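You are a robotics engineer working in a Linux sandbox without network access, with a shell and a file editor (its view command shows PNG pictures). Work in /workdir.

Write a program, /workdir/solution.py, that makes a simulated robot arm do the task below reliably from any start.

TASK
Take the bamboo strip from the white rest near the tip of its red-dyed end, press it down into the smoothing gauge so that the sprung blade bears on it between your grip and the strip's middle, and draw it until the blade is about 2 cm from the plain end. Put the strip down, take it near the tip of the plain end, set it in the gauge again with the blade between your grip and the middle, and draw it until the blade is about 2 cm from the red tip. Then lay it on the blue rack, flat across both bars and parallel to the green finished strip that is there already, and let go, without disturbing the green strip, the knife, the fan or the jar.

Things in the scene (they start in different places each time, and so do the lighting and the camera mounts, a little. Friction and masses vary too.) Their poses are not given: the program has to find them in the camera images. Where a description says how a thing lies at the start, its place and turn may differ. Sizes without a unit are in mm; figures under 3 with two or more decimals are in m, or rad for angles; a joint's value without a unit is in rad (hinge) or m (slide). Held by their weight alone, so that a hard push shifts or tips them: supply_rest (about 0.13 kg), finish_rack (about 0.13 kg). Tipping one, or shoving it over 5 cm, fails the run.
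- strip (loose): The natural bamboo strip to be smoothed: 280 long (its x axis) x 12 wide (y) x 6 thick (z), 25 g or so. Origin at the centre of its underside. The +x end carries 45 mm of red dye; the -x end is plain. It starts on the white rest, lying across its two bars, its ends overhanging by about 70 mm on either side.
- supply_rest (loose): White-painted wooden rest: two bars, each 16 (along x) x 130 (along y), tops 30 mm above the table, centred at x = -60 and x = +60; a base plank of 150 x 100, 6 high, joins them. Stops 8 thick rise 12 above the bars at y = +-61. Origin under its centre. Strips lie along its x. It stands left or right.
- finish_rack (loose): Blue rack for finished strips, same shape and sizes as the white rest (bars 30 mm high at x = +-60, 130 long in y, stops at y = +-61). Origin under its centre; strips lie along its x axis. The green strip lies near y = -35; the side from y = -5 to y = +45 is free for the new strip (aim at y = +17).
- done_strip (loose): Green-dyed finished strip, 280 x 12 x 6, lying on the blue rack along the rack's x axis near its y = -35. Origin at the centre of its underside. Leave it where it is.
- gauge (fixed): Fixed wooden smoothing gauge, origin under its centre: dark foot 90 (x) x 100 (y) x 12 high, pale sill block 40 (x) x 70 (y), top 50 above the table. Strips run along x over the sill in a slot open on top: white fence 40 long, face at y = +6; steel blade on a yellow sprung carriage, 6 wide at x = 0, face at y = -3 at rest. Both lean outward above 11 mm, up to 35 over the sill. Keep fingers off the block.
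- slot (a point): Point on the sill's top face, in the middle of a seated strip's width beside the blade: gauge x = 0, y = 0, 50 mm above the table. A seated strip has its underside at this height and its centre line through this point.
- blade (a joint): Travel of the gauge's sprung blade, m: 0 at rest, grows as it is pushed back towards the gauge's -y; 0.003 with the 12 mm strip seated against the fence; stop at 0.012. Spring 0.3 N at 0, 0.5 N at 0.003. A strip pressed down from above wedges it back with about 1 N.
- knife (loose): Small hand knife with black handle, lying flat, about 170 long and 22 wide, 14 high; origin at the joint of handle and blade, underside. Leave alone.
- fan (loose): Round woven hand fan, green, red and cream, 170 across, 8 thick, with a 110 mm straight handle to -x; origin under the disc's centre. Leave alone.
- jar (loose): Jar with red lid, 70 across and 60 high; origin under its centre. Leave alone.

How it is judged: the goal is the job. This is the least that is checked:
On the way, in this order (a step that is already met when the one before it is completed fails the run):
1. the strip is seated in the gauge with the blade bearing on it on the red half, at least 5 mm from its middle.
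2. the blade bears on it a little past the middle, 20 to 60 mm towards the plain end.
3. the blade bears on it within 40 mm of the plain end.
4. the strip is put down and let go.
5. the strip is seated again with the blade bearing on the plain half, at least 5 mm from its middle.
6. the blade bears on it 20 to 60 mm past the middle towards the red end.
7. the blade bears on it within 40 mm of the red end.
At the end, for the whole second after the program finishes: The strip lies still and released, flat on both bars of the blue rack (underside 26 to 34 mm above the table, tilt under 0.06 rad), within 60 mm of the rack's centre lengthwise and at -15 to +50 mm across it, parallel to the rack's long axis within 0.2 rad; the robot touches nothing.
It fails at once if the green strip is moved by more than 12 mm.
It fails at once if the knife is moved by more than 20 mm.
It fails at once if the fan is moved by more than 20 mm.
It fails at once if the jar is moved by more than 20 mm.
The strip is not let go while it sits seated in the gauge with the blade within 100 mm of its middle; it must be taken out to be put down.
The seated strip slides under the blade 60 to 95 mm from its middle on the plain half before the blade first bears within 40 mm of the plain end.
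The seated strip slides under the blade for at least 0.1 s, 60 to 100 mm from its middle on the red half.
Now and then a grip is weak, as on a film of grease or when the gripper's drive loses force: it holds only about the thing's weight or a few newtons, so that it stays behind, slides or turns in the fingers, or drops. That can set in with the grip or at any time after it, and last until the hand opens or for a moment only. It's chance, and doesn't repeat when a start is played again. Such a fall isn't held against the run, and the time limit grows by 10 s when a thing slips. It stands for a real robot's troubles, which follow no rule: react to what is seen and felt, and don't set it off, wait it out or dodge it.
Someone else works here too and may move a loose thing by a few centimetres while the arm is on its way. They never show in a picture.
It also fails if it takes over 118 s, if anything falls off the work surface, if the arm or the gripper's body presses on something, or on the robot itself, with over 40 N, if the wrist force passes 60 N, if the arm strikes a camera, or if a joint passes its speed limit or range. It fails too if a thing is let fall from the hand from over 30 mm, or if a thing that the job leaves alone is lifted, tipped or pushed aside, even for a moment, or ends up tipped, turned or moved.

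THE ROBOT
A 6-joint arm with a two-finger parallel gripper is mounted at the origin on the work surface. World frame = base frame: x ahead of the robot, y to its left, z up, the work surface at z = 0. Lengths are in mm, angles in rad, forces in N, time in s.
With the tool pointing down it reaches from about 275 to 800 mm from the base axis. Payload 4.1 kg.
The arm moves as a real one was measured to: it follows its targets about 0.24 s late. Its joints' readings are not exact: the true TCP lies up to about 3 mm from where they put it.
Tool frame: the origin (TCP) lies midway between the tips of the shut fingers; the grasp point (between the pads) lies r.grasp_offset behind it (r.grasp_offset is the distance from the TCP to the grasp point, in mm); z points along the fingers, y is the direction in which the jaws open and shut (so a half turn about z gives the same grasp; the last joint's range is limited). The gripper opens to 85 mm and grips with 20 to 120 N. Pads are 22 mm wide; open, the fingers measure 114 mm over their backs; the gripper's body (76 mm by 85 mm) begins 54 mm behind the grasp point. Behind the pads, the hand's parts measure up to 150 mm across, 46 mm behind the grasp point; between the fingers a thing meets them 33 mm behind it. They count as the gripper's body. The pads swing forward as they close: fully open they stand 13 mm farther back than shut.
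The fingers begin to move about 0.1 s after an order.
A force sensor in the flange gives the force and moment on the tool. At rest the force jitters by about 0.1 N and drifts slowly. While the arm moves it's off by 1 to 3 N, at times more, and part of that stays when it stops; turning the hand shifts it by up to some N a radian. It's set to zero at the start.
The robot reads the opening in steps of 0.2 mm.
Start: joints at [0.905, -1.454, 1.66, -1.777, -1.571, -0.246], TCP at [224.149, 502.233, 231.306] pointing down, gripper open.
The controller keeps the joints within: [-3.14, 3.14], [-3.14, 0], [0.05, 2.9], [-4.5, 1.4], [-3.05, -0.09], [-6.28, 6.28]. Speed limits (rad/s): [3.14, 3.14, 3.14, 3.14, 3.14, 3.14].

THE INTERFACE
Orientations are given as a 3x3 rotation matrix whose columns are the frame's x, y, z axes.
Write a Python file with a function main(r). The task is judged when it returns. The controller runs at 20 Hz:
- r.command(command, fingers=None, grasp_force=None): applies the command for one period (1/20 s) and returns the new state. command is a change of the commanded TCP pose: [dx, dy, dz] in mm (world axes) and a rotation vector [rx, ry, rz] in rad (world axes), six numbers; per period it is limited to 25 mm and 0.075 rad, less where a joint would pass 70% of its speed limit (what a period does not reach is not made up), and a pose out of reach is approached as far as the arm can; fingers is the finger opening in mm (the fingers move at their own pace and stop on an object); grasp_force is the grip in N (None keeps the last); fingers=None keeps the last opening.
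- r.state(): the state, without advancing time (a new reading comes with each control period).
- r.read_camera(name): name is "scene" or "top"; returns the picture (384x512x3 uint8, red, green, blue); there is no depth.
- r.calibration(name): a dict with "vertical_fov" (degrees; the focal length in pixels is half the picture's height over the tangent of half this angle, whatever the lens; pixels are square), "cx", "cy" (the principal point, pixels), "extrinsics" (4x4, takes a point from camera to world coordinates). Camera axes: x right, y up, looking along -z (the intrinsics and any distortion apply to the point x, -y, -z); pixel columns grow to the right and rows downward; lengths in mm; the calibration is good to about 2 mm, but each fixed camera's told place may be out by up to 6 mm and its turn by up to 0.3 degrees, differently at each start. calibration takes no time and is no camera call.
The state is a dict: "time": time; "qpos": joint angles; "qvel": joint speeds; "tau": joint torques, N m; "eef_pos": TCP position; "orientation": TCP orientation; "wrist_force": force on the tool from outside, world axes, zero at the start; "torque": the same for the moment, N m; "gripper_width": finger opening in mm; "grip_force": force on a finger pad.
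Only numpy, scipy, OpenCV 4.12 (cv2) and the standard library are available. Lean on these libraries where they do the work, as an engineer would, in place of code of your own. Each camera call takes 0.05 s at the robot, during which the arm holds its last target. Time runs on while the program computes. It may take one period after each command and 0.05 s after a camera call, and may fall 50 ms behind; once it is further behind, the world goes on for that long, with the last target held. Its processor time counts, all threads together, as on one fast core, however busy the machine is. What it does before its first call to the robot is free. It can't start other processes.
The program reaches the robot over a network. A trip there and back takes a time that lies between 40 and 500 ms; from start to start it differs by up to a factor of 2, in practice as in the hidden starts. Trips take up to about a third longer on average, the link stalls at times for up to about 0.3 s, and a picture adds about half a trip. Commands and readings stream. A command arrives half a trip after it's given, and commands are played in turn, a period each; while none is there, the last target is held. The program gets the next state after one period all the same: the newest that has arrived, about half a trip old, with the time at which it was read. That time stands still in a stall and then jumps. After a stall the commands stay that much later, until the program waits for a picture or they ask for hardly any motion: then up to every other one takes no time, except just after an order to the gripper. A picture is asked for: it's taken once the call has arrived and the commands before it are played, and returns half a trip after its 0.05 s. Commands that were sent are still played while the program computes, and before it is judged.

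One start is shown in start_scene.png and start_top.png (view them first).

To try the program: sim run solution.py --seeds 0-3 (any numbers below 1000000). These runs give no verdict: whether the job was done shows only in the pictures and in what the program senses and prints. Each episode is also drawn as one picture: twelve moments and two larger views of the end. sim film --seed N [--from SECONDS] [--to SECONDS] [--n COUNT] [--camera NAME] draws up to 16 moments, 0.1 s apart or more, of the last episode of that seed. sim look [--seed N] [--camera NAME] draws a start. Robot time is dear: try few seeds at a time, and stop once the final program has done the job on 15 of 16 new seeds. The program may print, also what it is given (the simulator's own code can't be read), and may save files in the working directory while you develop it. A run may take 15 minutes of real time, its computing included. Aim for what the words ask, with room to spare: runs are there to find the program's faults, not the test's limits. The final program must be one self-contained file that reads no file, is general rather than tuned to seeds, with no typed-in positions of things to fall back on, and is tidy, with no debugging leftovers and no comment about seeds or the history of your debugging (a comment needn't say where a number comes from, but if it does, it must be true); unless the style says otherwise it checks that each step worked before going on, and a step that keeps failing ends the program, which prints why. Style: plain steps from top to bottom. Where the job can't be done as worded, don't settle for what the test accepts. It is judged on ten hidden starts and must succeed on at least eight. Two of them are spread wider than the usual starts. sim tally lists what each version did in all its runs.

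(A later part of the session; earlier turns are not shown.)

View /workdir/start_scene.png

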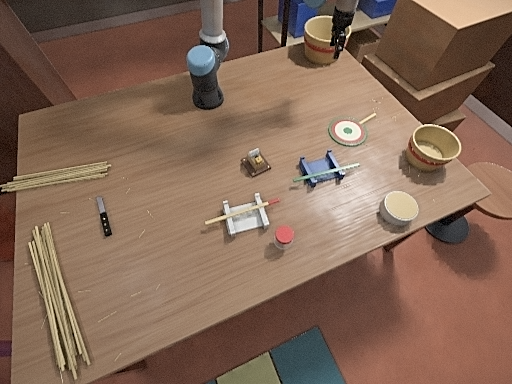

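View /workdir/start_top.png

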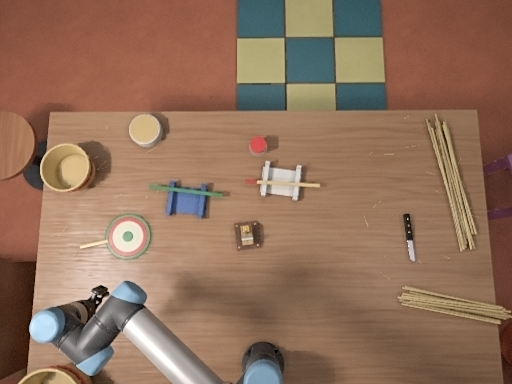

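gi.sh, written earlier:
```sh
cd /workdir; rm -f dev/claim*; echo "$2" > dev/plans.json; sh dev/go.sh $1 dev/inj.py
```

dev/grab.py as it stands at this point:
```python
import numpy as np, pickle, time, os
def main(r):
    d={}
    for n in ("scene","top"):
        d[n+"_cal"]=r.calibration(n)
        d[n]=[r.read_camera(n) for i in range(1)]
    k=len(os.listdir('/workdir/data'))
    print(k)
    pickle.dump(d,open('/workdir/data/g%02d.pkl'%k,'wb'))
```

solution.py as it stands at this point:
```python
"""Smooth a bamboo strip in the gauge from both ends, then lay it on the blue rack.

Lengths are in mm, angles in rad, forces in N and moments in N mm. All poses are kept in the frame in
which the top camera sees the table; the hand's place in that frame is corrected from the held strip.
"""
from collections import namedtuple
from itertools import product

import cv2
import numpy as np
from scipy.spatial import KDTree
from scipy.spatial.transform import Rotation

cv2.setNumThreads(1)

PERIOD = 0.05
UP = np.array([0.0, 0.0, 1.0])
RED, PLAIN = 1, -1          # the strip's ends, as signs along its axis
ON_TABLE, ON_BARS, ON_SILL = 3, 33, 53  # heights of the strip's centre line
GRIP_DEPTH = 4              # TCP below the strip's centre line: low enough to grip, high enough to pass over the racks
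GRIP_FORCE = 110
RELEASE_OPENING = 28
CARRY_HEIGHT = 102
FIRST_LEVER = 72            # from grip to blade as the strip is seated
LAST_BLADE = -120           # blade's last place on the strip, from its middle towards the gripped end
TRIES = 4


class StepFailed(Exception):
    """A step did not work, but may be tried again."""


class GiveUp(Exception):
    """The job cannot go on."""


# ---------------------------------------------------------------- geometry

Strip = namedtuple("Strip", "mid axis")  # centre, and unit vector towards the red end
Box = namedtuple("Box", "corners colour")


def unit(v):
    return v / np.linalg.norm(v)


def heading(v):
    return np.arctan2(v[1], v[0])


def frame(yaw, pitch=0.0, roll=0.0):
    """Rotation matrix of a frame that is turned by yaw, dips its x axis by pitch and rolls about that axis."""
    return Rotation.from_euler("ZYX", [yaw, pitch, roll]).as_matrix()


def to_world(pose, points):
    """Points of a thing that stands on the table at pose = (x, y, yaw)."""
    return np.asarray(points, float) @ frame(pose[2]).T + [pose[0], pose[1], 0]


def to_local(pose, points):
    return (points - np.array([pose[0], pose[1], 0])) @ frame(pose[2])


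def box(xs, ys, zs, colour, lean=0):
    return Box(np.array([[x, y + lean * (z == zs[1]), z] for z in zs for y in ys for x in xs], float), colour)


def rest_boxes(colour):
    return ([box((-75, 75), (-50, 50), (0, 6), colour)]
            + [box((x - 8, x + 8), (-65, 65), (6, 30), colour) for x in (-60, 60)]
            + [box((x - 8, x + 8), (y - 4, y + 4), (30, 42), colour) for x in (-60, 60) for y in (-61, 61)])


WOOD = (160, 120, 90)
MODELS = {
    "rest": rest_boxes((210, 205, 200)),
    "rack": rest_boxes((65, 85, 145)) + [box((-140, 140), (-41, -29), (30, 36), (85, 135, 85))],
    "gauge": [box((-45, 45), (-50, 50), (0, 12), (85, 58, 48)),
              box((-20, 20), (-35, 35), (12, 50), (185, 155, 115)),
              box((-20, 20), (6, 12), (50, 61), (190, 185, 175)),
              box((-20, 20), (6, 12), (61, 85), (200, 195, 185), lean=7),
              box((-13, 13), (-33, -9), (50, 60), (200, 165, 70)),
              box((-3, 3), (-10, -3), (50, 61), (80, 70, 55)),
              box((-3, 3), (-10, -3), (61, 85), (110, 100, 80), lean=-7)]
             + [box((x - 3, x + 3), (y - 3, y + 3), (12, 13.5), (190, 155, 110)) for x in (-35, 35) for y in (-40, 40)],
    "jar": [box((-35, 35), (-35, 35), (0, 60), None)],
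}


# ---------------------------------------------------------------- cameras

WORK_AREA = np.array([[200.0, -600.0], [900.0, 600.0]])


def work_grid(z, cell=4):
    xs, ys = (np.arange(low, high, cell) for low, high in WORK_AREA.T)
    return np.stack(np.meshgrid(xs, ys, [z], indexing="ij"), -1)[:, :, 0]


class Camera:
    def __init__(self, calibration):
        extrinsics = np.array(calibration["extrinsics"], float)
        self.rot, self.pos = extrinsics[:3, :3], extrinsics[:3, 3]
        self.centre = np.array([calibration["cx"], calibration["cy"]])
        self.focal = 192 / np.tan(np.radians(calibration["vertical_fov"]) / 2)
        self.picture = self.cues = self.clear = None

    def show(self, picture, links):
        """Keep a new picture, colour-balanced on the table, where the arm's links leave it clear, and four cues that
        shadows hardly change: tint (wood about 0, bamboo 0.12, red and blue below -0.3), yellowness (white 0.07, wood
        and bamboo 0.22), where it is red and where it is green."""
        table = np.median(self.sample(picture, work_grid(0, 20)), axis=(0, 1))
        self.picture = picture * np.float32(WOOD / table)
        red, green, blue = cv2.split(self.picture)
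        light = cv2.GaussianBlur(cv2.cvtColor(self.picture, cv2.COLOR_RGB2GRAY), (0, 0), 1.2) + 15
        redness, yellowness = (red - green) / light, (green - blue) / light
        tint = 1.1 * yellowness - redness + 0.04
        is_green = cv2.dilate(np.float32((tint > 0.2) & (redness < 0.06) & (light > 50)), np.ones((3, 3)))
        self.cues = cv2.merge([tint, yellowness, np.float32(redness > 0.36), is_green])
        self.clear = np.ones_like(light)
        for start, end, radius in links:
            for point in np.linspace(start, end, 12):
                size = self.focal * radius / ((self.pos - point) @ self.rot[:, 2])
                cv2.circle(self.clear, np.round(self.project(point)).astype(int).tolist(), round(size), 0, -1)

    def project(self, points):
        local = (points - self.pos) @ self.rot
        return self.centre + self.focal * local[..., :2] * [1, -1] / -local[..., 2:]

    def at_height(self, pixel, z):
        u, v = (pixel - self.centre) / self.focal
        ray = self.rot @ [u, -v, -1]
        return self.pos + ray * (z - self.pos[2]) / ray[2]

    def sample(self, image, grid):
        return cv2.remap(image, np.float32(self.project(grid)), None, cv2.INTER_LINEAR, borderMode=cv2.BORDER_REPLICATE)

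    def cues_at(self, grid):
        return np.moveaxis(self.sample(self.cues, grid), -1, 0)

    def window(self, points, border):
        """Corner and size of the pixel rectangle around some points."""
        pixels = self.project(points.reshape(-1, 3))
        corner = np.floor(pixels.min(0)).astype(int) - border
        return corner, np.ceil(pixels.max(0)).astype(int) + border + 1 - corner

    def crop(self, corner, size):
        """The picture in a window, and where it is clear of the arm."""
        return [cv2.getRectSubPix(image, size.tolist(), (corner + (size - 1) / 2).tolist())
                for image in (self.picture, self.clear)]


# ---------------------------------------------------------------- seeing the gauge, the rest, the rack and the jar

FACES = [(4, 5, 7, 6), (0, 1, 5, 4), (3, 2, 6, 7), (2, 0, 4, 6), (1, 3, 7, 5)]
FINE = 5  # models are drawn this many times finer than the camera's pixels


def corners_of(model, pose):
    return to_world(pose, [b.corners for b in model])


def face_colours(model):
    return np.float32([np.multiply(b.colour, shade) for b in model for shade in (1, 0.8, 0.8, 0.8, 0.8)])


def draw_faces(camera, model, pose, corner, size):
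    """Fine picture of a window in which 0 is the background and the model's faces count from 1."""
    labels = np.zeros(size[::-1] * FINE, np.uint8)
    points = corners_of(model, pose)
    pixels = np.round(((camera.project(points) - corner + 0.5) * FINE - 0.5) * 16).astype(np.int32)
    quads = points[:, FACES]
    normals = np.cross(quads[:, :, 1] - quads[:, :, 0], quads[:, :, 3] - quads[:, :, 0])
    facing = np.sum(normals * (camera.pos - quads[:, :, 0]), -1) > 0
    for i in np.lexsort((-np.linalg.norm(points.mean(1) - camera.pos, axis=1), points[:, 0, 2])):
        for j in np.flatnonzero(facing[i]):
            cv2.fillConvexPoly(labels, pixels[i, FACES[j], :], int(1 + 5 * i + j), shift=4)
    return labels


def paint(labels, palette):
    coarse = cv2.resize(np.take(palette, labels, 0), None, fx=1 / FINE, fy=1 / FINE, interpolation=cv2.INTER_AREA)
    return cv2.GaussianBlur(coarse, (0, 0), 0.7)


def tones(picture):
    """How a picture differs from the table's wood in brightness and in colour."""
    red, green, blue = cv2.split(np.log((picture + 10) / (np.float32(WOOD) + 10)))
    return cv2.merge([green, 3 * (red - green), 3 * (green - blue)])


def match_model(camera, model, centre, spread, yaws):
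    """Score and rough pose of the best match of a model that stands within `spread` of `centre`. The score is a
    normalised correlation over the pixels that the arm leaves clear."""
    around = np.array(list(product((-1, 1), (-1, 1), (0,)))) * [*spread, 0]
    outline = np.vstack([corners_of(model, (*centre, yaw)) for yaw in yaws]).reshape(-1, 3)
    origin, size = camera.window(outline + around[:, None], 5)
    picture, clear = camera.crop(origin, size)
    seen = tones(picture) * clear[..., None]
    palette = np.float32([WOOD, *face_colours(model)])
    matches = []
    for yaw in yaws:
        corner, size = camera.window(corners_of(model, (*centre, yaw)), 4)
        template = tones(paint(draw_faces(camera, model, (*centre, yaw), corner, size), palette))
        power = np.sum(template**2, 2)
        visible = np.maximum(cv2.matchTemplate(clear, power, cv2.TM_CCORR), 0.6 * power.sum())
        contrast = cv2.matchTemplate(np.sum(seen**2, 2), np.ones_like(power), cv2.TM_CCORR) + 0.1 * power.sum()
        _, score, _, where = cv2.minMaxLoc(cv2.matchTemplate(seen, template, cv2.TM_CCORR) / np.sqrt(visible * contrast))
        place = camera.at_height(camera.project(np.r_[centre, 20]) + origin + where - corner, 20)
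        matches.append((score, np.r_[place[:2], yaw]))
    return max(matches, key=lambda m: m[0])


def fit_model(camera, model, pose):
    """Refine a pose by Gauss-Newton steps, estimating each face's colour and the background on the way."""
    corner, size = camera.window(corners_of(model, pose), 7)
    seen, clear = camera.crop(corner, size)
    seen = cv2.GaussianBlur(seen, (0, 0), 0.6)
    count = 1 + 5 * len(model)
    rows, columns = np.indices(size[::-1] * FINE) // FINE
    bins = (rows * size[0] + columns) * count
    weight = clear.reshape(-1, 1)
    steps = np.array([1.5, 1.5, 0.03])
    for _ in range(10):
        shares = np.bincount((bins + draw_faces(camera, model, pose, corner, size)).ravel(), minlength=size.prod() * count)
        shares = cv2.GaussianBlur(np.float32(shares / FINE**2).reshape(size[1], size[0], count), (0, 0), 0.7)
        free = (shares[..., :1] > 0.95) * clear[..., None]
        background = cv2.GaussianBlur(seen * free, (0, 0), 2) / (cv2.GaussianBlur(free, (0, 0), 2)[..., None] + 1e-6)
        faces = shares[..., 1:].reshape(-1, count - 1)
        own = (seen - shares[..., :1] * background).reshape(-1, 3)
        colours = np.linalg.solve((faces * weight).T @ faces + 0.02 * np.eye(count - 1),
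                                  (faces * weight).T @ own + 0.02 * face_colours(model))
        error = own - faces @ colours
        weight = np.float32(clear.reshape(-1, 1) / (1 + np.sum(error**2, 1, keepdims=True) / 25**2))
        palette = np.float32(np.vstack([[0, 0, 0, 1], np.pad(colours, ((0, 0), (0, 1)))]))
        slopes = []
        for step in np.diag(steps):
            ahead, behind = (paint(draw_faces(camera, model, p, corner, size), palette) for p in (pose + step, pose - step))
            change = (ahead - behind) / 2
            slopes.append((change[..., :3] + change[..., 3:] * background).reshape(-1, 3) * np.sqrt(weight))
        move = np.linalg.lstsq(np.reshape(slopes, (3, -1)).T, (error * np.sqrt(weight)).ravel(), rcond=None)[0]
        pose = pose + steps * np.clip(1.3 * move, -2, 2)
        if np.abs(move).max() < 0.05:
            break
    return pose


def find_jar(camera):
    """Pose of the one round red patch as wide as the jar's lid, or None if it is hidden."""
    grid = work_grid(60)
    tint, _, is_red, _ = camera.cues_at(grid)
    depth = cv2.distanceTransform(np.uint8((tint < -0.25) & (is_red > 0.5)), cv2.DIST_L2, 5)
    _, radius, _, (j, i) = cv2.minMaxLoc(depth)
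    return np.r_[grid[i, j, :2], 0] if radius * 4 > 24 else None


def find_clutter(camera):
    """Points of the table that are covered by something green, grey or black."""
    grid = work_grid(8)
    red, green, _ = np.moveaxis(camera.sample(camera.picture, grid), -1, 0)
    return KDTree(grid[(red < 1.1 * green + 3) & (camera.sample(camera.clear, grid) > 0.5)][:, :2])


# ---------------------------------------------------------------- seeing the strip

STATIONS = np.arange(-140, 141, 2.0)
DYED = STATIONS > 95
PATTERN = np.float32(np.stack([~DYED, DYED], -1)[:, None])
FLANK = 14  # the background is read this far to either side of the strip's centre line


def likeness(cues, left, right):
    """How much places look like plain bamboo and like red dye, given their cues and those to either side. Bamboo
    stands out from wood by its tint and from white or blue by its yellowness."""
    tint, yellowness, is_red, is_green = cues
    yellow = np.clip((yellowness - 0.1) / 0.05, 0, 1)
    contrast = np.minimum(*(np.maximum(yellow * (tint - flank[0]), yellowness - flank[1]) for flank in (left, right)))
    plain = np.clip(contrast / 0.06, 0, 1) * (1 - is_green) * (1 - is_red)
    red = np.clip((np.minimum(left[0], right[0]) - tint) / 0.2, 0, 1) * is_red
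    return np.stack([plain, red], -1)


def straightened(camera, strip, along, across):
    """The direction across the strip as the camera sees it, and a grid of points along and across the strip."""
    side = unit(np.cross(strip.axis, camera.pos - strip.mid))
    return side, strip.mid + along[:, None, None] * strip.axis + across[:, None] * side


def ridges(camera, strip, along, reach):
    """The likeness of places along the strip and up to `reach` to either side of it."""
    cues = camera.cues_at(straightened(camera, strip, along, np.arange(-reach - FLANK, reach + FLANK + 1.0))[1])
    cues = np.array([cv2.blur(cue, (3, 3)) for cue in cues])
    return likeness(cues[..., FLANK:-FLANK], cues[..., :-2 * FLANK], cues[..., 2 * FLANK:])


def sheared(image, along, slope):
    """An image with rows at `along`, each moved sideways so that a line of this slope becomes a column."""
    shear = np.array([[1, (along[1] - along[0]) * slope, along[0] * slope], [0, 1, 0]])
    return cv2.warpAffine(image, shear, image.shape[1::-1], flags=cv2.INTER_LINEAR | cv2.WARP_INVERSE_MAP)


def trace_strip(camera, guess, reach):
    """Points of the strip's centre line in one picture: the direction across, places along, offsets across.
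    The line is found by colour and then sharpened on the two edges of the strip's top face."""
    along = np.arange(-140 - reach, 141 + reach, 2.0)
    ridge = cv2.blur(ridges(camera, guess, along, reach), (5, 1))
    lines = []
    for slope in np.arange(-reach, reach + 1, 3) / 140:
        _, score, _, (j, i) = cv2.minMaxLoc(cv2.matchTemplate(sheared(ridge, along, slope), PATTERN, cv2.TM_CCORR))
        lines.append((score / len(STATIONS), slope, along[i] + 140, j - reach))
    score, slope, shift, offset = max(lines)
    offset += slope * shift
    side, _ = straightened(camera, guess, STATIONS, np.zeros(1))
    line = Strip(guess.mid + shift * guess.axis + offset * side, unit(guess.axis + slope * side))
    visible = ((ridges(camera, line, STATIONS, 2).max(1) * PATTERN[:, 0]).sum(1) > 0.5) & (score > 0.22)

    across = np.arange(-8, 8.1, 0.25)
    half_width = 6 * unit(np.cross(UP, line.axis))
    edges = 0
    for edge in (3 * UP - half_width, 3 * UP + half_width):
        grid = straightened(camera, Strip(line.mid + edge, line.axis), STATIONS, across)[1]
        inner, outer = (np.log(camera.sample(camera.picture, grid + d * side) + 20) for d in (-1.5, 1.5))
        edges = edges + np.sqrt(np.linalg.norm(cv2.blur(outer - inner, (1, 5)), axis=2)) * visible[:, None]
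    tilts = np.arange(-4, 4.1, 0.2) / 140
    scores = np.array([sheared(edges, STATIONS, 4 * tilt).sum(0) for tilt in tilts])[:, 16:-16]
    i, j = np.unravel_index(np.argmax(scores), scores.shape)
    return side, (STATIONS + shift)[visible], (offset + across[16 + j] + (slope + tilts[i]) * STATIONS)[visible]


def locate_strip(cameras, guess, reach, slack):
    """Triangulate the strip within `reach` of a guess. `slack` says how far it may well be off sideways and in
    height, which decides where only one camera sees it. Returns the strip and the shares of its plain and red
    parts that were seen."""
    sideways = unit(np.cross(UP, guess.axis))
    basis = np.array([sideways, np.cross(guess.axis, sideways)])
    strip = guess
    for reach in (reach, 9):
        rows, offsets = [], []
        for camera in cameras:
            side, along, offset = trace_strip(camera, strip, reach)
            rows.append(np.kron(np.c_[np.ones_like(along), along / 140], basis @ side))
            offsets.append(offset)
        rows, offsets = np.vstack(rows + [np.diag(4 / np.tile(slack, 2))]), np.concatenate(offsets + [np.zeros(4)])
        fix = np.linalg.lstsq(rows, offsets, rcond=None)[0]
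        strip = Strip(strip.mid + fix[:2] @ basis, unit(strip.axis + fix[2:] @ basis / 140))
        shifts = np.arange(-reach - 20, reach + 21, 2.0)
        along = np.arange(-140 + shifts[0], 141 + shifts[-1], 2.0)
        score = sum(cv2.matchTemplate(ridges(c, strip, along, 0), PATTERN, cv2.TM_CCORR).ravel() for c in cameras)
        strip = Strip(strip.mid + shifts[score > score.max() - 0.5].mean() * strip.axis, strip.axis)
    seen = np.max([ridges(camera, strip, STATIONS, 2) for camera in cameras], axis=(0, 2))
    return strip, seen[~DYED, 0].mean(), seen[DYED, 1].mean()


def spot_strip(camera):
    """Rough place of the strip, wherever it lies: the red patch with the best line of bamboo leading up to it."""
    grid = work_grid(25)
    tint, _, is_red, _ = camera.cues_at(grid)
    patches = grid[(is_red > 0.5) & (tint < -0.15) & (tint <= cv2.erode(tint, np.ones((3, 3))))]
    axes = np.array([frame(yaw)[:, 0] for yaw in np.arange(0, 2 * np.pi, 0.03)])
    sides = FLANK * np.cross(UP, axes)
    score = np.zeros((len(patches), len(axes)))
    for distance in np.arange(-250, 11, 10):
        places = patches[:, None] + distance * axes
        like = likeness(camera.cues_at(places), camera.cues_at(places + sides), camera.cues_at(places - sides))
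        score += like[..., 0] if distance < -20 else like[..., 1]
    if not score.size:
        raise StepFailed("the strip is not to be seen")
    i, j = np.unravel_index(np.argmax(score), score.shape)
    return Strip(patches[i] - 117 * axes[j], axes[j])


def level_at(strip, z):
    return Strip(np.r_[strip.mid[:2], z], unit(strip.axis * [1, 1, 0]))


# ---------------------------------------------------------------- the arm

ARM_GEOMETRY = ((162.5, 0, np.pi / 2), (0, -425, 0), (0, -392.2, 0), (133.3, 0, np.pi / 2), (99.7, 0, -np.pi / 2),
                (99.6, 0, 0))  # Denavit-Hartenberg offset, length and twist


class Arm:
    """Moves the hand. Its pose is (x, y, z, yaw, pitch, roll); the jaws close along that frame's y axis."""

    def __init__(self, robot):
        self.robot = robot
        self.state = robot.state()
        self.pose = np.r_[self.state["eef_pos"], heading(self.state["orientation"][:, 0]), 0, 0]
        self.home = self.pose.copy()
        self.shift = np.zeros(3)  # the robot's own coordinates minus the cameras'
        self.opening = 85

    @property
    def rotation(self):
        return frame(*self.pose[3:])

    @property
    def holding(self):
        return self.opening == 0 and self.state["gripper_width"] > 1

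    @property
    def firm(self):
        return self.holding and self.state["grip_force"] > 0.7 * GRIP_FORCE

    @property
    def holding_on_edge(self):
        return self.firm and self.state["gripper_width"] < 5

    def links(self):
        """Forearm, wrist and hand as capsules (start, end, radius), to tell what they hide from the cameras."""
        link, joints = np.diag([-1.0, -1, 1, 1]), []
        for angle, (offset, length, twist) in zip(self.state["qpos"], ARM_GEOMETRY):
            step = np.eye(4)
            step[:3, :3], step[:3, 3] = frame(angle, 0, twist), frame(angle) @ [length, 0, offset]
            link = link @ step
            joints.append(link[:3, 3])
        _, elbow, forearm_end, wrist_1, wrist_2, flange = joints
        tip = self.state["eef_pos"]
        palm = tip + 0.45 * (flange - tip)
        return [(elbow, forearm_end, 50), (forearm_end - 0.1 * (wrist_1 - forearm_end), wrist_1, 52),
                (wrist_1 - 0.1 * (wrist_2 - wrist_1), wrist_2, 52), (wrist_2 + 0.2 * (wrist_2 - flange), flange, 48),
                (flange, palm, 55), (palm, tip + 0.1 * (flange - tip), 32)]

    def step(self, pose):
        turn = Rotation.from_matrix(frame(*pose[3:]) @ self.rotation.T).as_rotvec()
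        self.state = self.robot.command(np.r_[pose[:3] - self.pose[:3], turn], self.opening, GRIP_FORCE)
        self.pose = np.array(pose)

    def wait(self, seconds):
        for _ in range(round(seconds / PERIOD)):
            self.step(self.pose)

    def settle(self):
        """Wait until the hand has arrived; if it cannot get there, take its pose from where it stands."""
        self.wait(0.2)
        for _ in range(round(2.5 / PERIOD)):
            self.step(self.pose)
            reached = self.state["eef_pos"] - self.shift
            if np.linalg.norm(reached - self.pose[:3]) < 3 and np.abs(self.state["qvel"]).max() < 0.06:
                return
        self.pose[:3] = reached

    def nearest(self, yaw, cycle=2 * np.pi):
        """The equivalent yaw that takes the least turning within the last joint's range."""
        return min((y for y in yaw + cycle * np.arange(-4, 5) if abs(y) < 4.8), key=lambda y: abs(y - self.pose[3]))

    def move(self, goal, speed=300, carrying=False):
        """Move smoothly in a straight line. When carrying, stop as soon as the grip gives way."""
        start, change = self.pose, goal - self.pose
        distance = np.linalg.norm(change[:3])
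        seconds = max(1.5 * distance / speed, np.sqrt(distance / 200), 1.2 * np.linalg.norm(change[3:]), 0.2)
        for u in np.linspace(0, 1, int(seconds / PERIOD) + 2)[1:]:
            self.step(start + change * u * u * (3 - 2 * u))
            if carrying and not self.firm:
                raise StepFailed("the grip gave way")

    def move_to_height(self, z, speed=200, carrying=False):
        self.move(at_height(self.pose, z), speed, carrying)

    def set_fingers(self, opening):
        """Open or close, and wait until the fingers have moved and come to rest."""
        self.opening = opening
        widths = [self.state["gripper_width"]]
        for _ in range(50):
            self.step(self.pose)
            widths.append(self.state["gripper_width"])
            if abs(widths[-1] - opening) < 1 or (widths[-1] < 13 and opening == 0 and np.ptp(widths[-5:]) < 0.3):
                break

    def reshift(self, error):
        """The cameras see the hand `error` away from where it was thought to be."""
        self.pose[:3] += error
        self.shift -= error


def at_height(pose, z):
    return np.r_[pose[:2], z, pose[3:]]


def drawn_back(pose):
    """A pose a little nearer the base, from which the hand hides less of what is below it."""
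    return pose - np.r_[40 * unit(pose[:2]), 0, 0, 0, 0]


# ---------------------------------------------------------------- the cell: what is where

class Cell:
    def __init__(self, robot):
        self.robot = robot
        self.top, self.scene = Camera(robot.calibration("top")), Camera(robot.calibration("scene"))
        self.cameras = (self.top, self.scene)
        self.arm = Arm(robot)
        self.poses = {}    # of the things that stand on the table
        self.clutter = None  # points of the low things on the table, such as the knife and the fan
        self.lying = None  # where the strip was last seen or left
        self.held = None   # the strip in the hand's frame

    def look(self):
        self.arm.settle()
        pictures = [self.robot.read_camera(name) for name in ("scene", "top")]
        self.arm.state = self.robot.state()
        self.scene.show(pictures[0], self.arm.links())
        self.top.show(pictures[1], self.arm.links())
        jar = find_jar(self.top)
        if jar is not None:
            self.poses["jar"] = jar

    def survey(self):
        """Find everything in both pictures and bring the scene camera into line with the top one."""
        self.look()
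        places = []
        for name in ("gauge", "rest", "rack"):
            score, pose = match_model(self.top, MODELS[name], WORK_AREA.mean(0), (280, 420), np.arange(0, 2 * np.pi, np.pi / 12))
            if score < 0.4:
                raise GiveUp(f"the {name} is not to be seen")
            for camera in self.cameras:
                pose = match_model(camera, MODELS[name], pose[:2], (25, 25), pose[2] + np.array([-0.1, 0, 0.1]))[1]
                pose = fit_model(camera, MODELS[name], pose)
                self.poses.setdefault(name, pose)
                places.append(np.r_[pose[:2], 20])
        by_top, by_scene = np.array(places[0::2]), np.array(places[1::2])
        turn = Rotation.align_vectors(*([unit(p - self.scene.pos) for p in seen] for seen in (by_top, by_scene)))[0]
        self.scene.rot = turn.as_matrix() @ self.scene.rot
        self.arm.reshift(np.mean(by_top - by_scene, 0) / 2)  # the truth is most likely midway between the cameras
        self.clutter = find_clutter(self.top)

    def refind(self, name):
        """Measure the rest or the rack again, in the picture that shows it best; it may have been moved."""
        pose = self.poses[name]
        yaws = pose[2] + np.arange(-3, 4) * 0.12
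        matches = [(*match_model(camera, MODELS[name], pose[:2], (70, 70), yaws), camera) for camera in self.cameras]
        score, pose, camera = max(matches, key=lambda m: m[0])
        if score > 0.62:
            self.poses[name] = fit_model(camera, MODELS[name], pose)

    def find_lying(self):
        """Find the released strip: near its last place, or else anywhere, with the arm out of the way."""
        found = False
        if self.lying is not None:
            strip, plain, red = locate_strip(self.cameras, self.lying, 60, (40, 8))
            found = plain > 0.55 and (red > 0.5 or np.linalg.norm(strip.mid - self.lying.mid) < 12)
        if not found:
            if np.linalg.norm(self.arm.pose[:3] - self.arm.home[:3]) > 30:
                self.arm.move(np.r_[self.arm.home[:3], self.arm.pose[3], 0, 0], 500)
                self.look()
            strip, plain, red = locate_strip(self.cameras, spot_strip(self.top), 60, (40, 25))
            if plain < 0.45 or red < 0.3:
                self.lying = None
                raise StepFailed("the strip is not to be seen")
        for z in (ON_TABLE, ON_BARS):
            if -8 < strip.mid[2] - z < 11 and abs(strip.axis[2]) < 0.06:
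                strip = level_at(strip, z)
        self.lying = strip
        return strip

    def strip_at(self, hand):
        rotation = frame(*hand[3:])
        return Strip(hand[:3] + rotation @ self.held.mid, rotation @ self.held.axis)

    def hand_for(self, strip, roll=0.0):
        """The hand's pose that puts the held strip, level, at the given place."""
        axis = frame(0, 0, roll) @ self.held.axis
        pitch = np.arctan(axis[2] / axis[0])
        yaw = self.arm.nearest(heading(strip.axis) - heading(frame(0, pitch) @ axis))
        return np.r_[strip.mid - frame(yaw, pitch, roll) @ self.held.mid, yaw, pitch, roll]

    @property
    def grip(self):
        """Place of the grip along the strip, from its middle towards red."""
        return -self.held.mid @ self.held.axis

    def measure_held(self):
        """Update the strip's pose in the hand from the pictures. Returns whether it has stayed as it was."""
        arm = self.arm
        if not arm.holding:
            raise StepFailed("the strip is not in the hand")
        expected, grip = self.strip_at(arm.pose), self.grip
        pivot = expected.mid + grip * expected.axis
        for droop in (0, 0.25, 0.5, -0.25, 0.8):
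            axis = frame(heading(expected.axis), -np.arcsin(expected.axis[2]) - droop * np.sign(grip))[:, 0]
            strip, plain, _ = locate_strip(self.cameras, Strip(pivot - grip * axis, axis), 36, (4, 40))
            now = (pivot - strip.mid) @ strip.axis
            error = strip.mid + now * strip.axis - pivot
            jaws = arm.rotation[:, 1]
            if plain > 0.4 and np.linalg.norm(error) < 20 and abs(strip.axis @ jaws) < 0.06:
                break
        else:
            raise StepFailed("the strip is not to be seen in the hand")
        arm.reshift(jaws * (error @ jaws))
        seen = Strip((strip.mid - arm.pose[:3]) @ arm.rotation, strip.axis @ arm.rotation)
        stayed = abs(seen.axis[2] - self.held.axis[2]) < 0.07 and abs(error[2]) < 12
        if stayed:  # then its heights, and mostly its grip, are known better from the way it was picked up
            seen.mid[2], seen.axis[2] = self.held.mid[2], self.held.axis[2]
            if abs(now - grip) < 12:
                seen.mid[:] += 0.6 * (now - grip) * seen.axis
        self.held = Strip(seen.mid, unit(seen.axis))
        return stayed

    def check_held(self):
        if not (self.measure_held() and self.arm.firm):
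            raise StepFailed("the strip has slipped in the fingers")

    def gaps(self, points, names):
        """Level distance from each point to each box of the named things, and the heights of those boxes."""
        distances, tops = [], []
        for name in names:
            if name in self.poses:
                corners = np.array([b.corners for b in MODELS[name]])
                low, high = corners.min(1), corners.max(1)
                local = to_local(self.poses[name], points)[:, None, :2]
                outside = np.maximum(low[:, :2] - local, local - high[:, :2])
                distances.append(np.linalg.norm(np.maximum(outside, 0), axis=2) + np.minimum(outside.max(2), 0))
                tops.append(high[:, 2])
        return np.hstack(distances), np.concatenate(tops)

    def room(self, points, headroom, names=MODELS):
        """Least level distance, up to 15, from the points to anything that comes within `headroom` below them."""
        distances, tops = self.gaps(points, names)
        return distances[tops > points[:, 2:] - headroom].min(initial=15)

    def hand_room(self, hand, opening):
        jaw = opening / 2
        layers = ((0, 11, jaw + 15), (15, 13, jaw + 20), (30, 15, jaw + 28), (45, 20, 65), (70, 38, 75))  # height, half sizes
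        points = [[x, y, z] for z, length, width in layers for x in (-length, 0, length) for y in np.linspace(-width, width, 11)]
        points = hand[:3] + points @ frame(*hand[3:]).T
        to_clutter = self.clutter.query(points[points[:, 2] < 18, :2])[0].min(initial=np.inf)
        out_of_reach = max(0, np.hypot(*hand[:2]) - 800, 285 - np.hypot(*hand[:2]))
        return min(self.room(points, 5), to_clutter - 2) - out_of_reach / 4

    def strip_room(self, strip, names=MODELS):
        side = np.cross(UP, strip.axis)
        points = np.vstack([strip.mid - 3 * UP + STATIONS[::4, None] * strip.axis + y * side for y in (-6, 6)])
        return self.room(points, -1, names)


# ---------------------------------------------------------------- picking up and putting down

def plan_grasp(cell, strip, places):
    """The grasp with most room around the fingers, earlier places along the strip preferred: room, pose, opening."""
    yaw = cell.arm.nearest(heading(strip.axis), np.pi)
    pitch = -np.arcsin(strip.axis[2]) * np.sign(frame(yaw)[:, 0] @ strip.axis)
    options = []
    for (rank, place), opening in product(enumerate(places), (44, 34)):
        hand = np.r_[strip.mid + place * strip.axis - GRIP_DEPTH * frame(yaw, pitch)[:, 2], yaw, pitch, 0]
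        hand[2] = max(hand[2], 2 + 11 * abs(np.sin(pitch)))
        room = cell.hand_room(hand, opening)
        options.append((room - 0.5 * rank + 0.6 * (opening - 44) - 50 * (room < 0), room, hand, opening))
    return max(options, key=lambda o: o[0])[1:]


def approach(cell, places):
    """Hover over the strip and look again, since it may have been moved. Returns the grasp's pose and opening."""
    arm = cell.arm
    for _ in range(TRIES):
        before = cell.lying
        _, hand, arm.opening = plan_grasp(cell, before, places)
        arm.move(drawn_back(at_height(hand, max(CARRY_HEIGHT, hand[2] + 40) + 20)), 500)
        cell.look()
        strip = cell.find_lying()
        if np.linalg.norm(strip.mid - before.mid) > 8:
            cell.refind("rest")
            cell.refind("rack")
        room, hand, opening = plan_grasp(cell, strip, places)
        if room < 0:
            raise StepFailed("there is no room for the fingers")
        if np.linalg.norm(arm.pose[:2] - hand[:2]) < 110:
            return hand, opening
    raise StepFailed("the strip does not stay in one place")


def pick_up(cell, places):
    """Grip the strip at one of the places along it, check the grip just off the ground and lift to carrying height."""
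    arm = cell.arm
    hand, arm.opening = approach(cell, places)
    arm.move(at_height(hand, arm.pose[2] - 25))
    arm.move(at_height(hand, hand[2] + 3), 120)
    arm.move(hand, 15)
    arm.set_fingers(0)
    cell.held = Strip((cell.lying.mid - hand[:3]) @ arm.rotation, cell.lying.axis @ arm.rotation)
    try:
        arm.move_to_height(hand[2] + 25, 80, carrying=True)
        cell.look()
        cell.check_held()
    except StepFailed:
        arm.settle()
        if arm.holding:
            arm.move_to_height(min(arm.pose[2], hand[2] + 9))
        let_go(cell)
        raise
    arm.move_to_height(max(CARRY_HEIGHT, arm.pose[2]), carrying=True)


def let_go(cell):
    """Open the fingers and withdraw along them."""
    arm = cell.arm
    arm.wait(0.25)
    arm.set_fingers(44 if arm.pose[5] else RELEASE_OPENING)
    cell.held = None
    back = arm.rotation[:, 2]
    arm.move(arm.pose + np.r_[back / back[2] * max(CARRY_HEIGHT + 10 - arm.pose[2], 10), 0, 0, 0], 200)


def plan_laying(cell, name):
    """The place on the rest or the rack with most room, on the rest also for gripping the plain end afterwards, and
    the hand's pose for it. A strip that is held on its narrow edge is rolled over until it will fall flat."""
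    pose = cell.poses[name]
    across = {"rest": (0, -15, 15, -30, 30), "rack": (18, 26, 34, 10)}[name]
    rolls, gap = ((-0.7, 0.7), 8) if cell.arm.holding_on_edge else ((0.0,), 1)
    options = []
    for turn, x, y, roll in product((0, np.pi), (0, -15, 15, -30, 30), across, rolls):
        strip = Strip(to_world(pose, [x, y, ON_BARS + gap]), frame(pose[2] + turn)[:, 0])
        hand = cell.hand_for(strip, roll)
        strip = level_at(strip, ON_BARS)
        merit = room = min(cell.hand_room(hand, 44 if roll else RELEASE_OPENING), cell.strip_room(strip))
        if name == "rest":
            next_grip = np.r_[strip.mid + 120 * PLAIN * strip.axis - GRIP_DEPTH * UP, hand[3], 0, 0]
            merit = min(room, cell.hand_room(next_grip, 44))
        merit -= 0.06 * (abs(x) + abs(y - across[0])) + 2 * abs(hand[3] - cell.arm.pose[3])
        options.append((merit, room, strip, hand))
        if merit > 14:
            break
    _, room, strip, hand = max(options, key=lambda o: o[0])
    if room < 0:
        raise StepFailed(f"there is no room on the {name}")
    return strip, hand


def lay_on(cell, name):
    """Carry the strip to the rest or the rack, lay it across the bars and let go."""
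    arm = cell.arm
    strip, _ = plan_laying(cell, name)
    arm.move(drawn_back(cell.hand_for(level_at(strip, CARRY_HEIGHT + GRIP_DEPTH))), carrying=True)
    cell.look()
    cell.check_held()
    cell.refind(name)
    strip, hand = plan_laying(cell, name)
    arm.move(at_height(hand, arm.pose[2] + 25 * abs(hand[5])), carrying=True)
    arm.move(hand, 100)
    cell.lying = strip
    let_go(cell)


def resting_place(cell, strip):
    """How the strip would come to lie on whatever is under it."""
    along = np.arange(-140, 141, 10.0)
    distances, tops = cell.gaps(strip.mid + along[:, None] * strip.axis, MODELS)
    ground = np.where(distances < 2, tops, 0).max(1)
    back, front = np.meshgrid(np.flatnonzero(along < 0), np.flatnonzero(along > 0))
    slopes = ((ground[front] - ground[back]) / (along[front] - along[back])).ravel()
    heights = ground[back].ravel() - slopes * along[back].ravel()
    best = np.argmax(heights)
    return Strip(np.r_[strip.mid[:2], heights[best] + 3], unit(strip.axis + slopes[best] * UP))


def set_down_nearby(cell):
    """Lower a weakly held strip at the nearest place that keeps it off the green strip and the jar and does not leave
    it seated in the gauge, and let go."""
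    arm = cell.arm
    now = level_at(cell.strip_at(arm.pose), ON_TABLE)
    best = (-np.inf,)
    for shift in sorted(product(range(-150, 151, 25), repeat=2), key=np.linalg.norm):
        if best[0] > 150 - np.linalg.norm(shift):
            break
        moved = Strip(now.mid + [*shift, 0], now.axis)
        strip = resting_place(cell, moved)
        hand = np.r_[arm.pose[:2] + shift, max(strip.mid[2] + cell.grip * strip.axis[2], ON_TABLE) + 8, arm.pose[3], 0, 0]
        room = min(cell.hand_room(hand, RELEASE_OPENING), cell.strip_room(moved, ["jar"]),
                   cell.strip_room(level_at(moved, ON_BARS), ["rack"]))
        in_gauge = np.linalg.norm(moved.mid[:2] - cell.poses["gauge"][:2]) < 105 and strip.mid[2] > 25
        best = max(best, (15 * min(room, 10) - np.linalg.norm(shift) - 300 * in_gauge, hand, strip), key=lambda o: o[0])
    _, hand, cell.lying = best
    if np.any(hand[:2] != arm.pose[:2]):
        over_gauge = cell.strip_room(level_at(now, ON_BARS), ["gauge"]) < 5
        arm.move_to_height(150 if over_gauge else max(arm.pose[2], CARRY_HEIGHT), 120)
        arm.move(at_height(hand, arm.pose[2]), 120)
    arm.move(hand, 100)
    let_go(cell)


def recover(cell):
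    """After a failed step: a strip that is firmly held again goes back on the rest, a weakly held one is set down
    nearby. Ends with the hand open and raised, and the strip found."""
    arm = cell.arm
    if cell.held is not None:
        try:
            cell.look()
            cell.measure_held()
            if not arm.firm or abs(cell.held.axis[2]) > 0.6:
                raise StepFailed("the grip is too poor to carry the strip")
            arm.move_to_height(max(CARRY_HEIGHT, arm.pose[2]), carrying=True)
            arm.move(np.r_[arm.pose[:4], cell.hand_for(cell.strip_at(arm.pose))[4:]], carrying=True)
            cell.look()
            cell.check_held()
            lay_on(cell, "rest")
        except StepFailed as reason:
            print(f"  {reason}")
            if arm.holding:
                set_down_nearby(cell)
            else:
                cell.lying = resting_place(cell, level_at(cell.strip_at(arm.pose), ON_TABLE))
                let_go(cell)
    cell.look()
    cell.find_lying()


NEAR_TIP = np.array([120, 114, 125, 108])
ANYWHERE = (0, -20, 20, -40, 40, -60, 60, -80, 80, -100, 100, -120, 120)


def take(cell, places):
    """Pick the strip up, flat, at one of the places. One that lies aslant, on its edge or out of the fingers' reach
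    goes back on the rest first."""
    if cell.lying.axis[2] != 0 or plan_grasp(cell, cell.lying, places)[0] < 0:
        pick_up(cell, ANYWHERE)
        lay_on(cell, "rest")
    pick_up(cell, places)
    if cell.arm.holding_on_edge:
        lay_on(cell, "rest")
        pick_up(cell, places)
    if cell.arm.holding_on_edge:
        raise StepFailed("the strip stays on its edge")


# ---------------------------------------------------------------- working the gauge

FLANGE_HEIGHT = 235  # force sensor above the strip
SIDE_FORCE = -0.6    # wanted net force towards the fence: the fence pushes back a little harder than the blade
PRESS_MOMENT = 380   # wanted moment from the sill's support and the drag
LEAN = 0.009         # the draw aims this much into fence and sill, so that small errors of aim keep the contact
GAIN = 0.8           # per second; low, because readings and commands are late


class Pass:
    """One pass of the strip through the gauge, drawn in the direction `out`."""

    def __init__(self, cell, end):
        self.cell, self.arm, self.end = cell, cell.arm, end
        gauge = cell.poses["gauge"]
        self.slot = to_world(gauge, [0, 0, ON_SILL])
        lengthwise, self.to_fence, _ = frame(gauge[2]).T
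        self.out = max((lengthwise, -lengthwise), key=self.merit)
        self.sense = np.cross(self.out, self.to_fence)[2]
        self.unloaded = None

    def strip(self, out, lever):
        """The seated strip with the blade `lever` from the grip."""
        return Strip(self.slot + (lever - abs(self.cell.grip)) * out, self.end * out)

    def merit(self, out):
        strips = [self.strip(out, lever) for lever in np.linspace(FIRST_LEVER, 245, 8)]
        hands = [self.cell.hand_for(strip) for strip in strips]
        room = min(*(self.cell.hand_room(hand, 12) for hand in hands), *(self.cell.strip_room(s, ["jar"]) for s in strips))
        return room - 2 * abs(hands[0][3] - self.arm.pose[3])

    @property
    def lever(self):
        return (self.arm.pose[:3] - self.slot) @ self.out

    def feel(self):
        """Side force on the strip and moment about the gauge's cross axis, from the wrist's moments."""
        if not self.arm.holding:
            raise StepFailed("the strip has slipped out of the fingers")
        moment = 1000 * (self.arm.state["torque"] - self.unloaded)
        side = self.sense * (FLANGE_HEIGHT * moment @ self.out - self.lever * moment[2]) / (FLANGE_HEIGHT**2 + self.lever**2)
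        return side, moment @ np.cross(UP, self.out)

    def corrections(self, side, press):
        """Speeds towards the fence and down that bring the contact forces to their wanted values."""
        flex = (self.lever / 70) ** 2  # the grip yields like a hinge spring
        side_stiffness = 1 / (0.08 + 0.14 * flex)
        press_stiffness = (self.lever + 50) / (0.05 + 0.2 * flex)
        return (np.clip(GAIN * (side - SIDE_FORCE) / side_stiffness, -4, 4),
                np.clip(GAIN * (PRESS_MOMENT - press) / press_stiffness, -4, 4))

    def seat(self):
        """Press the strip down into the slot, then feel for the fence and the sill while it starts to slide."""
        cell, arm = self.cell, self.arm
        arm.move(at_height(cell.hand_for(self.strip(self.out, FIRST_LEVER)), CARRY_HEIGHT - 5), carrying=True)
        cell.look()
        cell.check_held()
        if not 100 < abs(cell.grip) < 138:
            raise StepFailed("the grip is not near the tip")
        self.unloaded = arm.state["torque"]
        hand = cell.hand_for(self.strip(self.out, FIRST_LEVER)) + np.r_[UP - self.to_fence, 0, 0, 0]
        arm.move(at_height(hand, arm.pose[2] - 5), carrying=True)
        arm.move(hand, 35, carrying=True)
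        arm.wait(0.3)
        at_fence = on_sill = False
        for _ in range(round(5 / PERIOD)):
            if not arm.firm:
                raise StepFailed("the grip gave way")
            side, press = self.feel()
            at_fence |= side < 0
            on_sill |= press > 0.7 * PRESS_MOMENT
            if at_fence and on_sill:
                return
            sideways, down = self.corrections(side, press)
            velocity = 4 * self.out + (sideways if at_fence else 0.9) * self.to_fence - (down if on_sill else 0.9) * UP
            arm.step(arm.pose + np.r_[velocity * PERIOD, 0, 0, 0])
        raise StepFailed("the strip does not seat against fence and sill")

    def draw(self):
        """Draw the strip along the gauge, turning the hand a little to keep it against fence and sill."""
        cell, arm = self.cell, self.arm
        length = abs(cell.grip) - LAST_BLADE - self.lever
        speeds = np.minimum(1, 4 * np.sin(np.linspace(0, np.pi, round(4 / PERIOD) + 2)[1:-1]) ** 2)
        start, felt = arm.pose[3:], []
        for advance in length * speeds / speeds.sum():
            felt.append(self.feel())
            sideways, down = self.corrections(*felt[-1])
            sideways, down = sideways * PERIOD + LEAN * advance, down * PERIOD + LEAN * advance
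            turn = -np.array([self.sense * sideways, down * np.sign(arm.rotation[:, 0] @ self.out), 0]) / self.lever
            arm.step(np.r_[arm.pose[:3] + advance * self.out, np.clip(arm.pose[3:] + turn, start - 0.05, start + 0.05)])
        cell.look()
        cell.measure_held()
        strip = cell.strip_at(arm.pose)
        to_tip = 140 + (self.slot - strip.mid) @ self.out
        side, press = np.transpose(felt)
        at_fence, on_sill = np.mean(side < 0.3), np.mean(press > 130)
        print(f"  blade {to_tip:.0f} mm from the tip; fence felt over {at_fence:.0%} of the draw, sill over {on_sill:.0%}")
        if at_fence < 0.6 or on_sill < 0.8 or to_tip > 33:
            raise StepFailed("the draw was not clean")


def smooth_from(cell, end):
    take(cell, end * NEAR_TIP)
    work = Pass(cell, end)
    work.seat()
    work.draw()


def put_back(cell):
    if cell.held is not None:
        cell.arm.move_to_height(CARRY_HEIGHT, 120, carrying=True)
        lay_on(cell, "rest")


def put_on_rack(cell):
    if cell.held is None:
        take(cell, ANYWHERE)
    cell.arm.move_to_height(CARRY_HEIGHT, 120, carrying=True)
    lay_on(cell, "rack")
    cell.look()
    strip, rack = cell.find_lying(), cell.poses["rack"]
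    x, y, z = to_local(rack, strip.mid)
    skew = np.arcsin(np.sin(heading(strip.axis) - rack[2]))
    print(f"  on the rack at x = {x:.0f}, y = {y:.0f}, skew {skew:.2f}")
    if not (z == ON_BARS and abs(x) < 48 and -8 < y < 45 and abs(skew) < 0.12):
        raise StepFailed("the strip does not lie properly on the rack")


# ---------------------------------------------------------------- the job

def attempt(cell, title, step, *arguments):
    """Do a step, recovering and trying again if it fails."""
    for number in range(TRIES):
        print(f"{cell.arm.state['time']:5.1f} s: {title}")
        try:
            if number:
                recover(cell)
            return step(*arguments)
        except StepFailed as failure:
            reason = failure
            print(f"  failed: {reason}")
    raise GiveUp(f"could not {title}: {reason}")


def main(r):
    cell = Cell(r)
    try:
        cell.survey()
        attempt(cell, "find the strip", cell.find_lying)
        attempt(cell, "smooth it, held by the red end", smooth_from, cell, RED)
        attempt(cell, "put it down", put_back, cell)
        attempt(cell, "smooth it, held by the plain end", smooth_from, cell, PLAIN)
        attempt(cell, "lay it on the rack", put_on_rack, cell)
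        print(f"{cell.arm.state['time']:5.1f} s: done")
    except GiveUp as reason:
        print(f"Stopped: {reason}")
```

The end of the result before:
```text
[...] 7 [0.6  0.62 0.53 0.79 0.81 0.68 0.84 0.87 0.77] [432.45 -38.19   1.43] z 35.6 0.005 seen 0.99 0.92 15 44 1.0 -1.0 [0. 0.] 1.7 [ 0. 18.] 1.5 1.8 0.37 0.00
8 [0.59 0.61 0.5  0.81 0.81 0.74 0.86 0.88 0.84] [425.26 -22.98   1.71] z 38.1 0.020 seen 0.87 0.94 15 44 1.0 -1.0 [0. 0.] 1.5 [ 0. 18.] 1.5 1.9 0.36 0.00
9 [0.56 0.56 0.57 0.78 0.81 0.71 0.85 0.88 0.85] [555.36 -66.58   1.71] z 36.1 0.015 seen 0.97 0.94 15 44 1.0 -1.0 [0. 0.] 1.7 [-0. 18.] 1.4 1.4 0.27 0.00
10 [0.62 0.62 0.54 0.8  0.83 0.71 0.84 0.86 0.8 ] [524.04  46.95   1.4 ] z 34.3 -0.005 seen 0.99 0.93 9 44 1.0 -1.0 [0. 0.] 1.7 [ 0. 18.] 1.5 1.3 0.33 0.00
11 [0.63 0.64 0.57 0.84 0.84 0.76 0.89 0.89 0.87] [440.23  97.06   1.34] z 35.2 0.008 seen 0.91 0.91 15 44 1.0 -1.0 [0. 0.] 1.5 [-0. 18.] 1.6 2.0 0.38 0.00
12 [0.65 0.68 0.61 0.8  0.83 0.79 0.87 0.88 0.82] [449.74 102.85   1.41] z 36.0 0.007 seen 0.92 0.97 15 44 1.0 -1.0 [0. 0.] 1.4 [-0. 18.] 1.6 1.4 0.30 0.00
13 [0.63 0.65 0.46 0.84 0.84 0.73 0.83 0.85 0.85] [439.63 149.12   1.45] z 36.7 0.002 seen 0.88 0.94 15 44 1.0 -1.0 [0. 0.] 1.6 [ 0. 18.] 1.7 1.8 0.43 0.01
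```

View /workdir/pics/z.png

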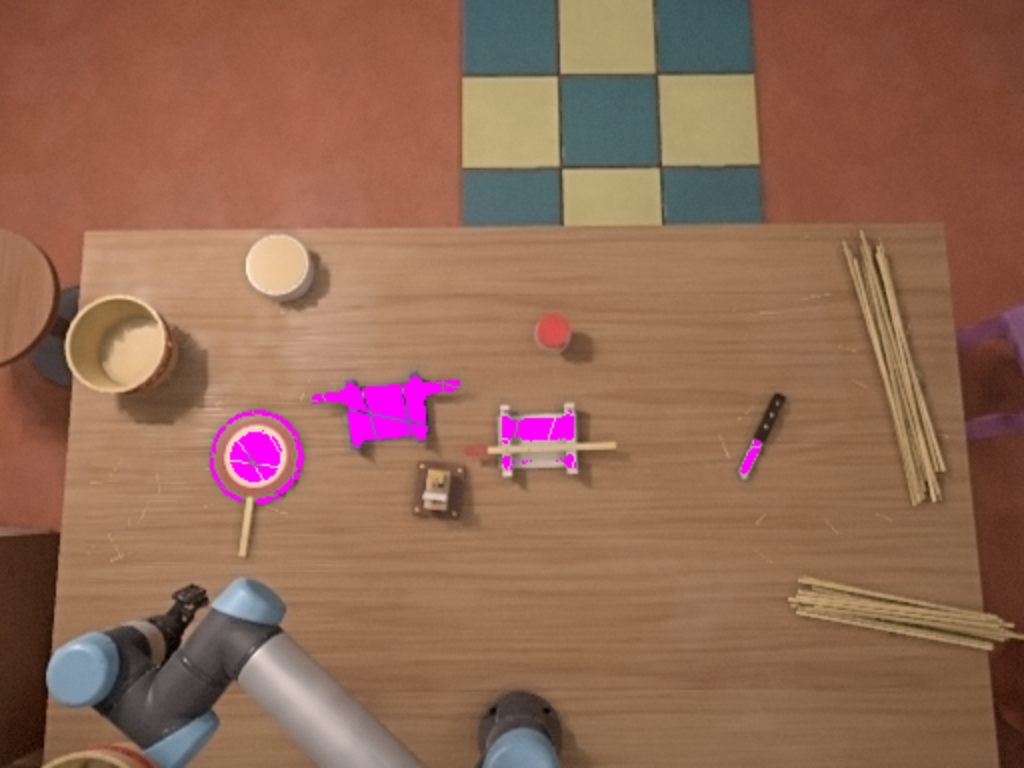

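```bash
cd /workdir; python3 - <<'E'
s=open('solution.py').read()
def rep(a,b):
    global s
    assert s.count(a)==1,a
    s=s.replace(a,b)
rep("    return KDTree(grid[(red < 1.1 * green + 3) & (camera.sample(camera.clear, grid) > 0.5)][:, :2])","    return grid[((red < 1.1 * green + 3) | (red < 45)) & (camera.sample(camera.clear, grid) > 0.5)]")
rep("        self.clutter = find_clutter(self.top)\n","        clutter = find_clutter(self.top)\n        self.clutter = KDTree(clutter[self.gaps(clutter, MODELS)[0].min(1) > 20, :2])\n")
open('solution.py','w').write(s)
E
python3 - <<'E'
import sys;sys.path.insert(0,'/workdir')
from solution import *
import pickle
for k in range(0,14,2):
    d=pickle.load(open('/workdir/data/g%02d.pkl'%k,'rb'));c=Camera(d['top_cal']);c.show(d['top'][0],[]);o=[]
    for n,rad in(('gauge',14),('rest',28),('rack',28)):
        c.clear[:]=1;Y=np.arange(0,2*np.pi,np.pi/12)
        s,p=match_model(c,MODELS[n],WORK_AREA.mean(0),(280,420),Y)
        s3=match_model(c,MODELS[n],p[:2],(20,20),Y[np.cos(Y-p[2])<.5])[0]
        cv2.circle(c.clear,c.project(np.r_[p[:2],20]).astype(int).tolist(),rad+5,0,-1)
        o.append('%.2f else %.2f turned %.2f'%(s,match_model(c,MODELS[n],WORK_AREA.mean(0),(280,420),Y)[0],s3))
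    print(o)
E
sh dev/gi.sh 6,8,10,11 '[[1,3.6,null,false,11.9],[2,4.0,0.25,false,12.2],[1,4.0,0.4,false,16],[2,7.5,null,true,11.9]]'
```

```text
['0.61 else 0.25 turned 0.40', '0.83 else 0.79 turned 0.83', '0.88 else 0.56 turned 0.78']
['0.63 else 0.27 turned 0.42', '0.84 else 0.74 turned 0.84', '0.83 else 0.58 turned 0.74']
['0.67 else 0.28 turned 0.43', '0.75 else 0.75 turned 0.76', '0.87 else 0.54 turned 0.77']
['0.61 else 0.35 turned 0.41', '0.83 else 0.64 turned 0.83', '0.77 else 0.56 turned 0.69']
['0.59 else 0.28 turned 0.39', '0.81 else 0.74 turned 0.81', '0.86 else 0.56 turned 0.76']
['0.62 else 0.24 turned 0.37', '0.80 else 0.78 turned 0.81', '0.84 else 0.55 turned 0.75']
['0.65 else 0.26 turned 0.44', '0.80 else 0.75 turned 0.80', '0.87 else 0.58 turned 0.77']
seed 6: ran (67.89 s, 2.97 s of it while the program computed)
  peaks (forces smoothed over 0.04 s; joint_speed as a share of its limit): {'wrist_N': 13.15, 'joint_speed': 0.32}
  printed:
    PLAN [1, 4.0, 0.4, False, 16]
      0.8 s: find the strip
      0.8 s: smooth it, held by the red end
      failed: the grip gave way
      9.1 s: smooth it, held by the red end
      blade -9 mm from the tip; fence felt over 80% of the draw, sill over 100%
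     31.9 s: put it down
     38.0 s: smooth it, held by the plain end
      blade 20 mm from the tip; fence felt over 100% of the draw, sill over 100%
     59.4 s: lay it on the rack
      on the rack at x = -27, y = 19, skew 0.01
     66.3 s: done
    log 9
seed 8: ran (94.66 s, 4.14 s of it while the program computed)
  peaks (forces smoothed over 0.04 s; joint_speed as a share of its limit): {'wrist_N': 11.64, 'joint_speed': 0.49}
  printed:
    PLAN [2, 7.5, None, True, 11.9]
      0.9 s: find the strip
      0.9 s: smooth it, held by the red end
      blade 19 mm from the tip; fence felt over 100% of the draw, sill over 100%
     21.5 s: put it down
     27.4 s: smooth it, held by the plain end
      failed: the strip does not seat against fence and sill
     44.2 s: smooth it, held by the plain end
      the strip has slipped in the fingers
      blade 22 mm from the tip; fence felt over 100% of the draw, sill over 100%
     85.3 s: lay it on the rack
      on the rack at x = -1, y = 19, skew 0.00
     92.9 s: done
    log 11
seed 10: ran (104.73 s, 5.12 s of it while the program computed)
  peaks (forces smoothed over 0.04 s; joint_speed as a share of its limit): {'wrist_N': 24.05, 'joint_speed': 0.42}
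  printed:
    PLAN [1, 3.6, None, False, 11.9]
      0.9 s: find the strip
      0.9 s: smooth it, held by the red end
      failed: the strip has slipped in the fingers
     12.8 s: smooth it, held by the red end
      the grip is too poor to carry the strip
      failed: the grip gave way
     27.6 s: smooth it, held by the red end
      blade 19 mm from the tip; fence felt over 100% of the draw, sill over 100%
     61.2 s: put it down
     67.8 s: smooth it, held by the plain end
      failed: the grip gave way
     74.9 s: smooth it, held by the plain end
      blade 21 mm from the tip; fence felt over 100% of the draw, sill over 100%
     95.3 s: lay it on the rack
      on the rack at x = -2, y = 19, skew 0.00
    103.1 s: done
    log 12
seed 11: ran (65.48 s, 5.08 s of it while the program computed)
  peaks (forces smoothed over 0.04 s; joint_speed as a share of its limit): {'wrist_N': 5.17, 'joint_speed': 0.31}
  printed:
    PLAN [2, 4.0, 0.25, False, 12.2]
      0.8 s: find the strip
      0.8 s: smooth it, held by the red end
      blade -3 mm from the tip; fence felt over 100% of the draw, sill over 100%
     21.5 s: put it down
     27.1 s: smooth it, held by the plain end
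      failed: the grip gave way
     37.2 s: smooth it, held by the plain end
      the strip is not in the hand
      failed: the strip is not to be seen in the hand
     49.6 s: smooth it, held by the plain end
      failed: the strip is not to be seen in the hand
     59.8 s: smooth it, held by the plain end
      failed: the strip is not to be seen
    Stopped: could not smooth it, held by the plain end: the strip is not to be seen
    log 10
seed 6 drawn, picture: /workdir/pics/film_29_6.png
seed 8 drawn, picture: /workdir/pics/film_29_8.png
seed 10 drawn, picture: /workdir/pics/film_29_10.png
seed 11 drawn, picture: /workdir/pics/film_29_11.png
4 run
```

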